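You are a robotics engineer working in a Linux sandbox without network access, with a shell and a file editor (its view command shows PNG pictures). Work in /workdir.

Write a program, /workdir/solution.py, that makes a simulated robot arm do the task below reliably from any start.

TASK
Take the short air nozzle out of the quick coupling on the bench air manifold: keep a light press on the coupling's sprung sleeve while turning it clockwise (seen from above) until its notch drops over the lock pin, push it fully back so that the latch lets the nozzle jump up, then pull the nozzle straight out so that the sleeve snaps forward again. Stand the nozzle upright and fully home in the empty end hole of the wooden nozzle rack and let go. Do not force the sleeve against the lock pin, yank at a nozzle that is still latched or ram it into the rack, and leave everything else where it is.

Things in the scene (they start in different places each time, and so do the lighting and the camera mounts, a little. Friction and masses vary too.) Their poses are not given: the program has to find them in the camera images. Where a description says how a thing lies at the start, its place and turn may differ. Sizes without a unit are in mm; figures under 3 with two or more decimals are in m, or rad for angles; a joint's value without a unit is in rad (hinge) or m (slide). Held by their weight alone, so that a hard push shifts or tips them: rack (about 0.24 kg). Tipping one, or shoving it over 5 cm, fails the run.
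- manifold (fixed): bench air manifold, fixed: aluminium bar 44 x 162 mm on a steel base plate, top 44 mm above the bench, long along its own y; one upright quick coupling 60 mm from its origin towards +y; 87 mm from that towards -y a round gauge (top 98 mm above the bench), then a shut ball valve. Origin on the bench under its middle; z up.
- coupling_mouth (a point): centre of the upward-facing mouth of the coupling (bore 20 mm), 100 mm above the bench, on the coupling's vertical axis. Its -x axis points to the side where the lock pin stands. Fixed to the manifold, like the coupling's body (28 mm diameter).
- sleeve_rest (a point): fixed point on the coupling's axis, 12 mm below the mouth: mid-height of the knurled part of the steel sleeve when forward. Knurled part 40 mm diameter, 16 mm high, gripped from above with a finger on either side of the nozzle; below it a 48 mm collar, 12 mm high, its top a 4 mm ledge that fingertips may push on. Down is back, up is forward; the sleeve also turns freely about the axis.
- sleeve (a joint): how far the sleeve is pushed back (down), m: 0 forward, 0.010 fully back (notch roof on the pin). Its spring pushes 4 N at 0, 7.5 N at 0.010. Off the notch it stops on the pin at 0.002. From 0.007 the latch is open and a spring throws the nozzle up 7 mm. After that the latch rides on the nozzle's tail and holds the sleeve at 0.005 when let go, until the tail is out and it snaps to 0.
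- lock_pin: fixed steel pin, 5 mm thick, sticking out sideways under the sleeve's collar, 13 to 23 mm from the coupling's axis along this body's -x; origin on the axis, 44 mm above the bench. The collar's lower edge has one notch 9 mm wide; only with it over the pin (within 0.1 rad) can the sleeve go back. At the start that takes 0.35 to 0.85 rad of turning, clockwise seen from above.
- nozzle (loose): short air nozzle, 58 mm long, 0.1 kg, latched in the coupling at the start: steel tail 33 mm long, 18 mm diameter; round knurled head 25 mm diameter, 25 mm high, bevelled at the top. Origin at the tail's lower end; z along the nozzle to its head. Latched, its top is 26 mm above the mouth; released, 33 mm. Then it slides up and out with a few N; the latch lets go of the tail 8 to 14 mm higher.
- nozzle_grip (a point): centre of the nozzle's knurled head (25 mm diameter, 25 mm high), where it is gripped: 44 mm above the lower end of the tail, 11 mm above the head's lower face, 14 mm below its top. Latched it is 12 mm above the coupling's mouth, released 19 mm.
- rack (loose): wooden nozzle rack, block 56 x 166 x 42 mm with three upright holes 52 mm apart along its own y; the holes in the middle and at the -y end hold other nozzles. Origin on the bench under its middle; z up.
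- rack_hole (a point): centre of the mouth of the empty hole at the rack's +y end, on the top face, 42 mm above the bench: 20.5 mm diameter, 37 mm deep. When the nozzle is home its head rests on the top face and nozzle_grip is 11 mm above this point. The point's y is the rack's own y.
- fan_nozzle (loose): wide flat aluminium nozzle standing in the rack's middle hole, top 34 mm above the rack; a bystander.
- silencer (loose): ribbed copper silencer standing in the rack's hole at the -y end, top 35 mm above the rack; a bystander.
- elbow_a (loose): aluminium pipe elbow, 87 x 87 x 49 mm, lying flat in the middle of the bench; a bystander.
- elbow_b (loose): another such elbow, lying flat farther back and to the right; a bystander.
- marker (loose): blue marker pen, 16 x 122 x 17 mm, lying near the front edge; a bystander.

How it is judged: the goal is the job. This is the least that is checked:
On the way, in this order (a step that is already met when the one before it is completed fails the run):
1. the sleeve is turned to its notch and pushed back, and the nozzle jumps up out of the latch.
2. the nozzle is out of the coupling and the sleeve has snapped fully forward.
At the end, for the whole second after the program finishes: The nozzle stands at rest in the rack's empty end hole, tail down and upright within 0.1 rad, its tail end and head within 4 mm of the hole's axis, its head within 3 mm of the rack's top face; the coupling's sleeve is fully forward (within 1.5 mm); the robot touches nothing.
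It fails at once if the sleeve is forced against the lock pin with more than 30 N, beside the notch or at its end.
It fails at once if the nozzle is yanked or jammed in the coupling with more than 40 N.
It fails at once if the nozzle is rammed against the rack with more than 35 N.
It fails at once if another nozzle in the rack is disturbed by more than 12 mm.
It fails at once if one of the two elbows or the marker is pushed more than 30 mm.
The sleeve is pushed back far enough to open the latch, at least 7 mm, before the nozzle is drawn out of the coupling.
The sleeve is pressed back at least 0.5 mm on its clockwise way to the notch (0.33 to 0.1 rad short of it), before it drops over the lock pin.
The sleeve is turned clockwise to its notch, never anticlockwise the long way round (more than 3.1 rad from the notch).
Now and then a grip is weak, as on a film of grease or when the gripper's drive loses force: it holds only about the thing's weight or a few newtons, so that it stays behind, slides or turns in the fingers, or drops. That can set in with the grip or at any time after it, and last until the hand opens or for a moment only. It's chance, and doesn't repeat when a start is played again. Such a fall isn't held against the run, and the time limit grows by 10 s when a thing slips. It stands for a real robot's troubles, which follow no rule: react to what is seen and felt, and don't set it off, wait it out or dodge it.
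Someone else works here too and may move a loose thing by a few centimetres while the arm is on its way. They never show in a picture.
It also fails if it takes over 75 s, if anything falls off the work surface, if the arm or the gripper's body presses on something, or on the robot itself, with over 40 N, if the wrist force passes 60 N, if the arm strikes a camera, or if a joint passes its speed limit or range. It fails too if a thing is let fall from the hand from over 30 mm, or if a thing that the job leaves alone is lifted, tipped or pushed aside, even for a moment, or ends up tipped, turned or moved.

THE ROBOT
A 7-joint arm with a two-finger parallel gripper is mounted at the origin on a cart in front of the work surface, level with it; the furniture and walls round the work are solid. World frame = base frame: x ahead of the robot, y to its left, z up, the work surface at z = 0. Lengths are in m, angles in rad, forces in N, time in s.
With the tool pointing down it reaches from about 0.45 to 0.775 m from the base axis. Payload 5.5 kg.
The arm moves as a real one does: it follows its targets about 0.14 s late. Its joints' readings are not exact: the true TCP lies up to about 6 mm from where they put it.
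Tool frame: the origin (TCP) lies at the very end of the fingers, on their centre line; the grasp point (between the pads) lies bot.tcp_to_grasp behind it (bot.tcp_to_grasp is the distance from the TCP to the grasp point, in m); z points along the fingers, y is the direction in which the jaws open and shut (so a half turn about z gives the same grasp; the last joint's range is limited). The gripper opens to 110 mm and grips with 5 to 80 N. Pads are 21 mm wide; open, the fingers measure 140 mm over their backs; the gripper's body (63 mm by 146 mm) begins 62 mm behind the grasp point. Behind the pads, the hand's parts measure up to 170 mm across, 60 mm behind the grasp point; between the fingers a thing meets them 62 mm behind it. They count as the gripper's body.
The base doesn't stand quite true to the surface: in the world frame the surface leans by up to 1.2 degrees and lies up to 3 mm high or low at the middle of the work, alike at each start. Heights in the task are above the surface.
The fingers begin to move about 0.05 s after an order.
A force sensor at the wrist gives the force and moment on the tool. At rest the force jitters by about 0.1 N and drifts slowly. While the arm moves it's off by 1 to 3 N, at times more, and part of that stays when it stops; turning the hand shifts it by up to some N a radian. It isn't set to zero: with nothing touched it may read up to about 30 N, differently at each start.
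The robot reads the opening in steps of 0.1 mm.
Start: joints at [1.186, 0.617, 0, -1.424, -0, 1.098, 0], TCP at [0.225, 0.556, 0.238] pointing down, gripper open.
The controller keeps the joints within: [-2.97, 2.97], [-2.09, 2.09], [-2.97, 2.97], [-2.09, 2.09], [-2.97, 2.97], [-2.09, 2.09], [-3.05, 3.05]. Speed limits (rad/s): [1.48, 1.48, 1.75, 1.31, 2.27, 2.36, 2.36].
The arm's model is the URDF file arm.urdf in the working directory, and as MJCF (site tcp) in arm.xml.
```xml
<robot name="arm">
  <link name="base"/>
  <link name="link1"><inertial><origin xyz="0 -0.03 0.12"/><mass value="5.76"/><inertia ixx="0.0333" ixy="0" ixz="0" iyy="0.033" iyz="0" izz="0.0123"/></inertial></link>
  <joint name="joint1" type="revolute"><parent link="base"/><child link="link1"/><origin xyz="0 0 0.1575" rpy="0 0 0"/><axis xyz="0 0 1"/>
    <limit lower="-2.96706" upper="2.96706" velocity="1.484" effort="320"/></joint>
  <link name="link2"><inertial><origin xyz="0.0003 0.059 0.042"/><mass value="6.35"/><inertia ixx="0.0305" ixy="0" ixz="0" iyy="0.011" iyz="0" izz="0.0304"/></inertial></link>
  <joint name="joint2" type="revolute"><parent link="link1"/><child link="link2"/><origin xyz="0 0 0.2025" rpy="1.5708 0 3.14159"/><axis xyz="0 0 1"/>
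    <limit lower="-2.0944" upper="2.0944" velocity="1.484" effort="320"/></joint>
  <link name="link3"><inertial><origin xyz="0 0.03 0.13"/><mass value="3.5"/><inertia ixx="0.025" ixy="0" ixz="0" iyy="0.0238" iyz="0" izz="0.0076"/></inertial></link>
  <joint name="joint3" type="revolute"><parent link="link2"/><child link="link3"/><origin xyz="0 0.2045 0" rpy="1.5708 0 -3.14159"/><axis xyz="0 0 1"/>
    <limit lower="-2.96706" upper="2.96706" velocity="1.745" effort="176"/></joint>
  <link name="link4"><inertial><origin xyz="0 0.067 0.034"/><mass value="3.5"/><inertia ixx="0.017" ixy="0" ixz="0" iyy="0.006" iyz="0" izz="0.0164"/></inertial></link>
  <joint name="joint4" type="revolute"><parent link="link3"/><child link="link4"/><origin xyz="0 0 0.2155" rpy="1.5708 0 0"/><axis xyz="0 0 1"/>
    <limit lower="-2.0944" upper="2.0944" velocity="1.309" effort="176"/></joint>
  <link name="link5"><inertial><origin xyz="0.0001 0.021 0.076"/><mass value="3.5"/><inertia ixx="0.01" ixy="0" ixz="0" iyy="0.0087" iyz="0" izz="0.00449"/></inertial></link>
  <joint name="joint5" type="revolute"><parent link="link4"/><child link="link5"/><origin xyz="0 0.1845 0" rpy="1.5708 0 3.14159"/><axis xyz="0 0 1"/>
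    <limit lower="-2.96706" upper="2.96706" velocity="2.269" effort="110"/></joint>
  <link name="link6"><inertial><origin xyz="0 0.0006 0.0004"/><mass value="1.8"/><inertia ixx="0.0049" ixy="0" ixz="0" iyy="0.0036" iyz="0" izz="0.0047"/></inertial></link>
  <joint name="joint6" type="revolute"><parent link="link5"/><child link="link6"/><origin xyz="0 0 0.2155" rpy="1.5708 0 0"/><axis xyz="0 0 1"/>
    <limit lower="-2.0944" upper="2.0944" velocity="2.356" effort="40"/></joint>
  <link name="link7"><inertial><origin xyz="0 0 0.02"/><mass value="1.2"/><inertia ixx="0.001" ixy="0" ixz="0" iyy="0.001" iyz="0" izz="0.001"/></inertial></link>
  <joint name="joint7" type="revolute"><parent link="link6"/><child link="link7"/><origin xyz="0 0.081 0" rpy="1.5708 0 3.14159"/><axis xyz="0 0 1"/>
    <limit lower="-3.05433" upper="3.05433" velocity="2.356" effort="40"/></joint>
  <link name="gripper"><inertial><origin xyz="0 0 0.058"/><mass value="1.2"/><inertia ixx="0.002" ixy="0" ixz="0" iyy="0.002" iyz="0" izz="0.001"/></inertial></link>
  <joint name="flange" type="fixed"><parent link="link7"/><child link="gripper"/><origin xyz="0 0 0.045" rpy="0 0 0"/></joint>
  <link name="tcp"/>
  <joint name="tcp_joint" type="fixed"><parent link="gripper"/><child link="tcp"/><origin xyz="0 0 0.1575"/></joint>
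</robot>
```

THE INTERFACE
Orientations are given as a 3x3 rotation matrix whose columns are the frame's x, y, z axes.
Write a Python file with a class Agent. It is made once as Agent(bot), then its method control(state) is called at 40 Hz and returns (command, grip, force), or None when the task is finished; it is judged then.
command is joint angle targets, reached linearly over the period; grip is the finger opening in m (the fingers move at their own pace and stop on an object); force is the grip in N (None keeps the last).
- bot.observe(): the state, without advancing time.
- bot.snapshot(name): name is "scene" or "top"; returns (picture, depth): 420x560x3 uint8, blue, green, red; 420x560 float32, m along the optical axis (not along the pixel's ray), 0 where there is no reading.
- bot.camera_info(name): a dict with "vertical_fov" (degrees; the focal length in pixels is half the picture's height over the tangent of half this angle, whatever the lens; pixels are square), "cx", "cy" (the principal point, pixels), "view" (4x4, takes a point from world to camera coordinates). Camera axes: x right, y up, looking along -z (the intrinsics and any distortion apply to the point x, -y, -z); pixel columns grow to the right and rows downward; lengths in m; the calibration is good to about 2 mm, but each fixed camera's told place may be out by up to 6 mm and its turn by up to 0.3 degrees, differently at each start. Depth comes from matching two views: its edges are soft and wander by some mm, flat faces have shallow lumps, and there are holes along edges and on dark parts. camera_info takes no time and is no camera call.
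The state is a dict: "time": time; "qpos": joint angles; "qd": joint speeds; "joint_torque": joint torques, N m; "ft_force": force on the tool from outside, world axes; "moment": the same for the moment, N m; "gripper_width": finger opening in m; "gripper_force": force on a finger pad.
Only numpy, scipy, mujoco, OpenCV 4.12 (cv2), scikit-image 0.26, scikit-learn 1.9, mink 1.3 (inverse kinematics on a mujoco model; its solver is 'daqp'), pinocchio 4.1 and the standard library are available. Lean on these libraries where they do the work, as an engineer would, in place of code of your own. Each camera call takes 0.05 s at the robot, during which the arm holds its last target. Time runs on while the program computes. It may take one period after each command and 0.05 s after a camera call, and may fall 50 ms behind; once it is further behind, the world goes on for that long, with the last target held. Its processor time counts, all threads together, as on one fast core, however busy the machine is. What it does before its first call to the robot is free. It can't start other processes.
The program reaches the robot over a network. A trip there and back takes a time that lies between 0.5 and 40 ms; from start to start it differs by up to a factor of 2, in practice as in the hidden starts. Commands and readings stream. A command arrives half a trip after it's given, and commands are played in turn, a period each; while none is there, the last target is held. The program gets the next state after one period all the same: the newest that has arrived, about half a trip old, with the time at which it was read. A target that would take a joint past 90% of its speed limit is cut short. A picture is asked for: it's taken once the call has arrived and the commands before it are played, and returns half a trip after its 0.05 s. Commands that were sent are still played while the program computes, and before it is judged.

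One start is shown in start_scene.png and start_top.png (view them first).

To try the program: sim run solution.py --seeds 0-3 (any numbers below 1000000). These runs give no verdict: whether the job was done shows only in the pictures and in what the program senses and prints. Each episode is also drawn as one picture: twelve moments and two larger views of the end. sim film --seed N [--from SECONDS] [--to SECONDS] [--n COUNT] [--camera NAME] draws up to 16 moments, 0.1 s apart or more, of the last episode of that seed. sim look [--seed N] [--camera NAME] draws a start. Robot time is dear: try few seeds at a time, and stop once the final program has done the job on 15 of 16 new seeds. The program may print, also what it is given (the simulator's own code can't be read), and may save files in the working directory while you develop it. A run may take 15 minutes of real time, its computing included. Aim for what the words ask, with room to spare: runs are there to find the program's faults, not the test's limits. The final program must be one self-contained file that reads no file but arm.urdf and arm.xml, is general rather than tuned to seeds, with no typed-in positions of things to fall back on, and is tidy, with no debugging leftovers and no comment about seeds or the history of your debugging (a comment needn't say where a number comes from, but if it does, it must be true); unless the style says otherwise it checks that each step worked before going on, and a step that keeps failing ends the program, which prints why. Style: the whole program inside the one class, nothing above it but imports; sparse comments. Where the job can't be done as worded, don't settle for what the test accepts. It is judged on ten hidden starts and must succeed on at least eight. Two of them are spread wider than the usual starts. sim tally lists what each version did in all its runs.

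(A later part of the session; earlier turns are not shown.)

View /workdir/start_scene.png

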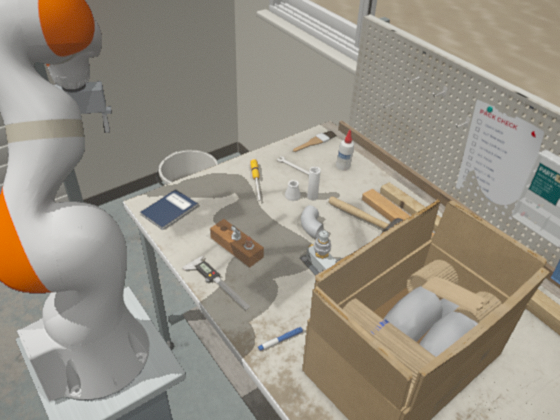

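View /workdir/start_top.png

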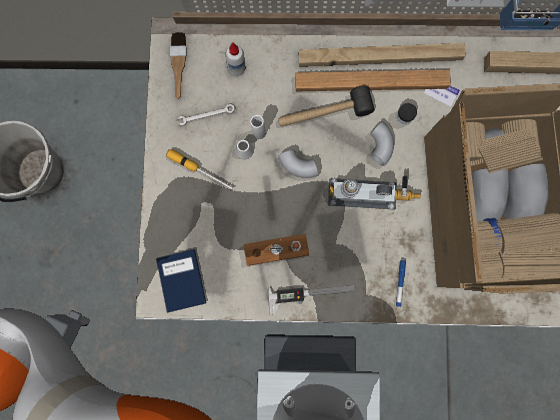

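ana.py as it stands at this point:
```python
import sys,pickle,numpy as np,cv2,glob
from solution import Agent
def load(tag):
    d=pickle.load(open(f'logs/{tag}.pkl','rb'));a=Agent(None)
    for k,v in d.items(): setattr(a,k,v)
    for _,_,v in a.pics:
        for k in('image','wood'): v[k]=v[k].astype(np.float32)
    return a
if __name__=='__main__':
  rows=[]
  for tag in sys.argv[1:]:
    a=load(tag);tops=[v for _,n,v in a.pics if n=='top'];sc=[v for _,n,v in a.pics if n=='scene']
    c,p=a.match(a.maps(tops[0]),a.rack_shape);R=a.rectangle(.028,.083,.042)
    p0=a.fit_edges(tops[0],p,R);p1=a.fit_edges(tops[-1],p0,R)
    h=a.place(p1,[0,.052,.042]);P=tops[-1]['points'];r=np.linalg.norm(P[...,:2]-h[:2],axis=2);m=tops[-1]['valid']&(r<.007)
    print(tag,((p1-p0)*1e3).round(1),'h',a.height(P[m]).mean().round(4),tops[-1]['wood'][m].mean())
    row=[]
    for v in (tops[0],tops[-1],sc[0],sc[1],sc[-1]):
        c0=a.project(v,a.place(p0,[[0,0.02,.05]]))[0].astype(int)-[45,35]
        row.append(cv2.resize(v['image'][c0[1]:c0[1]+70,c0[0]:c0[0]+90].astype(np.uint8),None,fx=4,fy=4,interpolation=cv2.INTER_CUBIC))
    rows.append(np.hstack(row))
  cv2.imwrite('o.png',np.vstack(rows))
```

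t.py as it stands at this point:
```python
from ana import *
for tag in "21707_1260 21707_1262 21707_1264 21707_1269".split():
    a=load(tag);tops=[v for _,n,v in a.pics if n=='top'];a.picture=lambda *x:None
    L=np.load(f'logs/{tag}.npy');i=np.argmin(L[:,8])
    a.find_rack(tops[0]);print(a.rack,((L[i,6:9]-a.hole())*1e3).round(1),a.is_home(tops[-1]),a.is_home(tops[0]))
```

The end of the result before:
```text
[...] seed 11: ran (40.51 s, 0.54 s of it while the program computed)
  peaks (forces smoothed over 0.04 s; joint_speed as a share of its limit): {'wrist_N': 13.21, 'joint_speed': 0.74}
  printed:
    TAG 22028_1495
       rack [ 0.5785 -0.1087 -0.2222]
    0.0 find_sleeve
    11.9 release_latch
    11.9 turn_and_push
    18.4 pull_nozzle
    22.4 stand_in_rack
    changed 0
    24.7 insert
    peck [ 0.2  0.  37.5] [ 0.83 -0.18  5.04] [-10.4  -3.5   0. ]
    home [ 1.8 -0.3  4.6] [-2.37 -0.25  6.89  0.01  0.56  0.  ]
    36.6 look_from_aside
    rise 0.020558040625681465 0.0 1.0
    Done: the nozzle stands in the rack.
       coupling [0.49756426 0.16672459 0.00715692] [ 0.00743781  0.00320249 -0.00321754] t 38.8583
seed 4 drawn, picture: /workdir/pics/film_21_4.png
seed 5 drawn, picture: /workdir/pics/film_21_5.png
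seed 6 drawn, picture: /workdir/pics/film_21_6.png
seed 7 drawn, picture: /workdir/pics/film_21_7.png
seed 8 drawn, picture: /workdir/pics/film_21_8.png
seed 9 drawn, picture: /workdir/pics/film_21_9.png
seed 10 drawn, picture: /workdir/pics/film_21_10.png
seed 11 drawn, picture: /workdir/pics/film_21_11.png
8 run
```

```bash
cd /workdir; cat > t.py <<'E'
from ana import *
import mujoco
np.set_printoptions(suppress=True,linewidth=170)
m=mujoco.MjModel.from_xml_path('arm.xml');d=mujoco.MjData(m)
def ext(row):
    d.qpos[:]=row[18:25];mujoco.mj_forward(m,d);return d.qfrc_bias-row[25:32]
for tag in "21953_1432 21953_1427 21998_1482 22028_1495".split():
    a=load(tag);L=np.load(f'logs/{tag}.npy');hole=a.hole();end=L[np.argmin(L[:,8]),6:9]
    print(tag)
    dz=np.diff(L[:,4]);ins=(L[:-1,8]<hole[2]+.045)&(L[:-1,8]>hole[2]+.025)&(np.linalg.norm(L[:-1,6:8]-hole[:2],axis=1)<.02)
    last=-99
    for i in np.nonzero(ins&(dz>0)&(L[:-1,11]>2.5))[0]:
        if i-last<40 or np.ptp(L[i-8:i,4])>0: continue
        last=i
        A=L[i-8:i+2];B=L[i+14:i+23]
        tA=np.array([ext(r) for r in A]);tB=np.array([ext(r) for r in B]);dt=tA.mean(0)-tB.mean(0)
        w=A[:,9:15].mean(0)-B[:,9:15].mean(0)
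        jp=np.zeros((3,7));jr=jp.copy();tip=d.site_xpos[0]-[0,0,.037];mujoco.mj_jac(m,d,jp,jr,tip,m.nbody-1)
        J=np.vstack([a.bench.T@jp,a.bench.T@jr]).T
        wj=np.linalg.lstsq(J,dt,rcond=None)[0]
        lv=.2025+.037
        S=np.eye(6);S[3,1]=lv;S[4,0]=-lv
        wf=np.linalg.solve(S,w)
        wc=np.linalg.lstsq(np.vstack([J,S[3:]]),np.r_[dt,w[3:]],rcond=None)[0]
        cp=lambda w:(np.array([-w[4],w[3]])/w[2]*1e3).round(1)
        print('off',((L[i,6:8]-end[:2])*1e3).round(1),'ft',wf[:3].round(2),cp(wf),'jt',wj[:3].round(2),cp(wj),'comb',cp(wc),'res',(J@wf-dt).round(2))
    print(tB.std(0).round(3),tA.std(0).round(3))
E
python t.py
```

```text
21953_1432
off [-4.5  1.4] ft [-0.84  0.14  5.37] [ 0.3 -6.5] jt [-0.38  0.05  4.63] [-23.5  -6.7] comb [-23.5  -3.5] res [ 0.06 -0.33  0.07 -0.01  0.01  0.03  0.01]
off [-4.7  3. ] ft [-0.94  0.1   5.05] [ 2.  -2.1] jt [-0.54 -0.    4.65] [-19.1   6.4] comb [-18.5   3.1] res [ 0.07 -0.17  0.04 -0.06  0.    0.03 -0.  ]
off [-5.3  4.5] ft [-0.87  0.18  4.89] [-3.4 -9.1] jt [-0.54 -0.02  4.34] [-23.3   2.2] comb [-22.3   0.5] res [ 0.11 -0.25  0.09  0.01  0.02  0.02  0.01]
off [-4.8  6. ] ft [-0.79 -0.18  4.66] [-8.6  4.1] jt [-0.62 -0.07  4.22] [-23.1  -4.7] comb [-20.1  -1.4] res [-0.03 -0.22 -0.02  0.05 -0.01 -0.   -0.01]
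off [-3.7  4.8] ft [-1.03 -0.15  5.72] [1.9 1.5] jt [-0.66 -0.18  4.88] [-18.8   5.7] comb [-16.4   2.6] res [ 0.03 -0.4   0.01  0.06  0.01  0.02  0.01]
off [-4.1  3.3] ft [-0.58 -0.13  4.89] [-10.2   6.1] jt [-0.42  0.06  4.27] [-23.9  -5.3] comb [-21.2  -3.4] res [-0.07 -0.3  -0.07  0.09  0.   -0.   -0.  ]
off [-2.4  2.7] ft [ 0.18 -0.49  5.68] [2.4 1.9] jt [ 0.83 -0.4   4.57] [-35.1  -2.8] comb [-31.8  -1.9] res [-0.   -0.52  0.    0.02 -0.    0.03 -0.  ]
off [-3.2  1.3] ft [-0.21  0.1   3.89] [-14.2  -6. ] jt [0.11 0.06 2.84] [-50.5  -5. ] comb [-47.5  -3.7] res [ 0.05 -0.5   0.04  0.13  0.    0.01 -0.01]
off [-1.4  1.4] ft [ 0.29 -0.35  5.26] [-7.6 -5.6] jt [ 0.67 -0.53  4.37] [-36.9   3.1] comb [-31.5   2.5] res [ 0.1  -0.43  0.09  0.09  0.01  0.    0.01]
off [-0.3  2.3] ft [-0.51 -1.4   5.27] [ 0.1 11.6] jt [-0.06 -1.23  4.38] [-30.9   4. ] comb [-25.3   4.8] res [-0.05 -0.43 -0.05  0.05 -0.01  0.01 -0.01]
[0.014 0.382 0.012 0.051 0.017 0.023 0.018] [0.017 0.012 0.014 0.014 0.015 0.015 0.011]
21953_1427
off [0.8 1.4] ft [-0.83 -0.98  6.27] [-0.4  4.2] jt [-0.45 -0.93  5.28] [-22.5  -0.9] comb [-18.2   1.5] res [ 0.04 -0.52  0.04  0.13  0.02 -0.    0.01]
off [1.6 0.4] ft [-1.13  0.26  5.58] [15.9  1.2] jt [-0.5   0.56  4.49] [-17.2 -19.5] comb [-14.2 -15.1] res [-0.02 -0.55 -0.02  0.03  0.01  0.03 -0.01]
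[0.017 0.402 0.014 0.055 0.015 0.019 0.016] [0.013 0.028 0.013 0.017 0.01  0.011 0.015]
21998_1482
off [-1.4 -0.2] ft [0.45 0.32 5.29] [-2.2  0.9] jt [1.03 0.27 4.24] [-41.9   4.6] comb [-36.9   3. ] res [-0.06 -0.57 -0.04  0.09  0.    0.02  0.01]
[0.009 0.353 0.015 0.052 0.018 0.011 0.011] [0.013 0.016 0.02  0.021 0.016 0.014 0.014]
22028_1495
off [-1.3  0.3] ft [ 0.74 -0.17  5.05] [-6.4 -3.9] jt [ 1.38 -0.31  4.21] [-48.7   1.3] comb [-44.5   3.6] res [ 0.07 -0.48  0.06  0.04  0.    0.03 -0.01]
[0.017 0.395 0.012 0.069 0.01  0.018 0.01 ] [0.017 0.03  0.014 0.018 0.013 0.013 0.016]
```

```bash
cd /workdir; cat > t.py <<'E'
from ana import *
from scipy.spatial.transform import Rotation
np.set_printoptions(suppress=True,linewidth=200)
res={};rows=[]
for f in sorted(glob.glob('logs/*.pkl')):
    tag=f[5:-4];a=load(tag);v=a.pics[0][2];L=np.load(f'logs/{tag}.npy');end=L[np.argmin(L[:,8]),6:9]
    c,p=a.match(a.maps(v),a.rack_shape)
    an=np.linspace(0,2*np.pi,30,endpoint=False);n=np.c_[np.cos(an),np.sin(an),0*an];rim=np.hstack([.01025*n+[0,.052,.042],n])
    top,foot=(a.rectangle(.028,.083,z) for z in(.042,0))
    vis=((v['eye']-a.place(p,foot[:,:3]))*Rotation.from_euler('z',p[2]).apply(foot[:,3:])).sum(1)>0
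    sil=np.where(vis[:,None],foot,top)
    im=v['image'];g,r=im[...,1],im[...,2]
    ch=np.dstack([(r-g)/(r+g+10)*600]*3).astype(np.float32)
    lg=(np.log(im+10)*100).astype(np.float32)
    V={'top+rim':(im,[top,rim]),'foot':(im,[top,foot[vis],rim,rim]),'chroma':(ch,[sil]),'log':(lg,[top,rim]),'logfoot':(lg,[top,foot[vis],rim]),'sil+rim':(im,[sil,rim])}
    for k,(I,e) in V.items():
        a.rack=a.fit_edges(dict(v,image=I),p,np.vstack(e));res.setdefault(k,[]).append((a.hole()-end)[:2]*1e3)
        if k=='chroma':
            px=a.project(v,a.place(a.rack,np.vstack([top,foot[vis],rim])[::2,:3]));c0=px.mean(0).astype(int)-[45,25]
            o=cv2.resize(im[c0[1]:c0[1]+50,c0[0]:c0[0]+90].astype(np.uint8),None,fx=7,fy=7,interpolation=cv2.INTER_NEAREST)
            for q in px: cv2.circle(o,tuple(((q-c0+.5)*7).astype(int).tolist()),1,(0,255,0),-1)
            rows.append(o)
for k,r in res.items(): r=np.array(r);print(k,np.sqrt((r**2).mean(0)).round(2));print(r.T.round(1))
cv2.imwrite('o.png',np.vstack([np.hstack(rows[i:i+3]) for i in range(0,12,3)]))
E
python t.py
```

View /workdir/o.png

```text
top+rim [1.3 0.5]
[[-0.4  2.3 -1.3 -0.   0.3  0.   0.2 -1.6 -0.6 -0.  -2.6 -1.8]
 [-0.1  0.4 -1.  -0.  -0.  -0.6 -0.8 -0.2 -0.1 -0.5 -0.2  0.7]]
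foot [1.8  0.77]
[[-1.   2.7 -1.1 -0.2 -0.   0.1  0.7 -4.5 -0.6 -0.  -2.2 -1.8]
 [-0.   0.6 -1.  -0.8 -0.  -0.1  1.6  1.4 -0.1 -0.8 -0.2  0.3]]
chroma [1.2  0.95]
[[-1.   2.  -1.  -0.   0.8  0.6  1.  -2.2 -0.1  0.5 -1.  -2. ]
 [-0.3  0.9 -2.5 -0.7 -0.  -1.  -0.9 -0.4 -0.3 -0.8  0.3 -0.8]]
log [1.43 0.56]
[[-1.1  2.3 -1.3 -1.3  0.  -0.1  0.3 -1.5 -1.  -0.4 -2.6 -2.1]
 [ 0.1  0.8 -0.8  0.5 -0.2 -0.6 -0.8 -0.2 -0.  -0.8 -0.1  0.7]]
logfoot [1.71 0.52]
[[-1.4  2.5 -1.3 -0.9 -0.  -0.3  0.4 -3.9 -0.6 -0.2 -2.3 -2. ]
 [-0.2  0.8 -1.  -0.7 -0.3  0.  -0.4  0.4 -0.1 -0.8  0.1  0.2]]
sil+rim [1.74 0.73]
[[-1.5  3.3 -1.3 -0.5  0.9 -0.1  0.9 -3.4 -0.6 -0.  -1.9 -2. ]
 [-0.   0.6 -1.5 -1.2  0.3  0.2 -1.2  0.5 -0.1 -0.8  0.  -0.3]]
```

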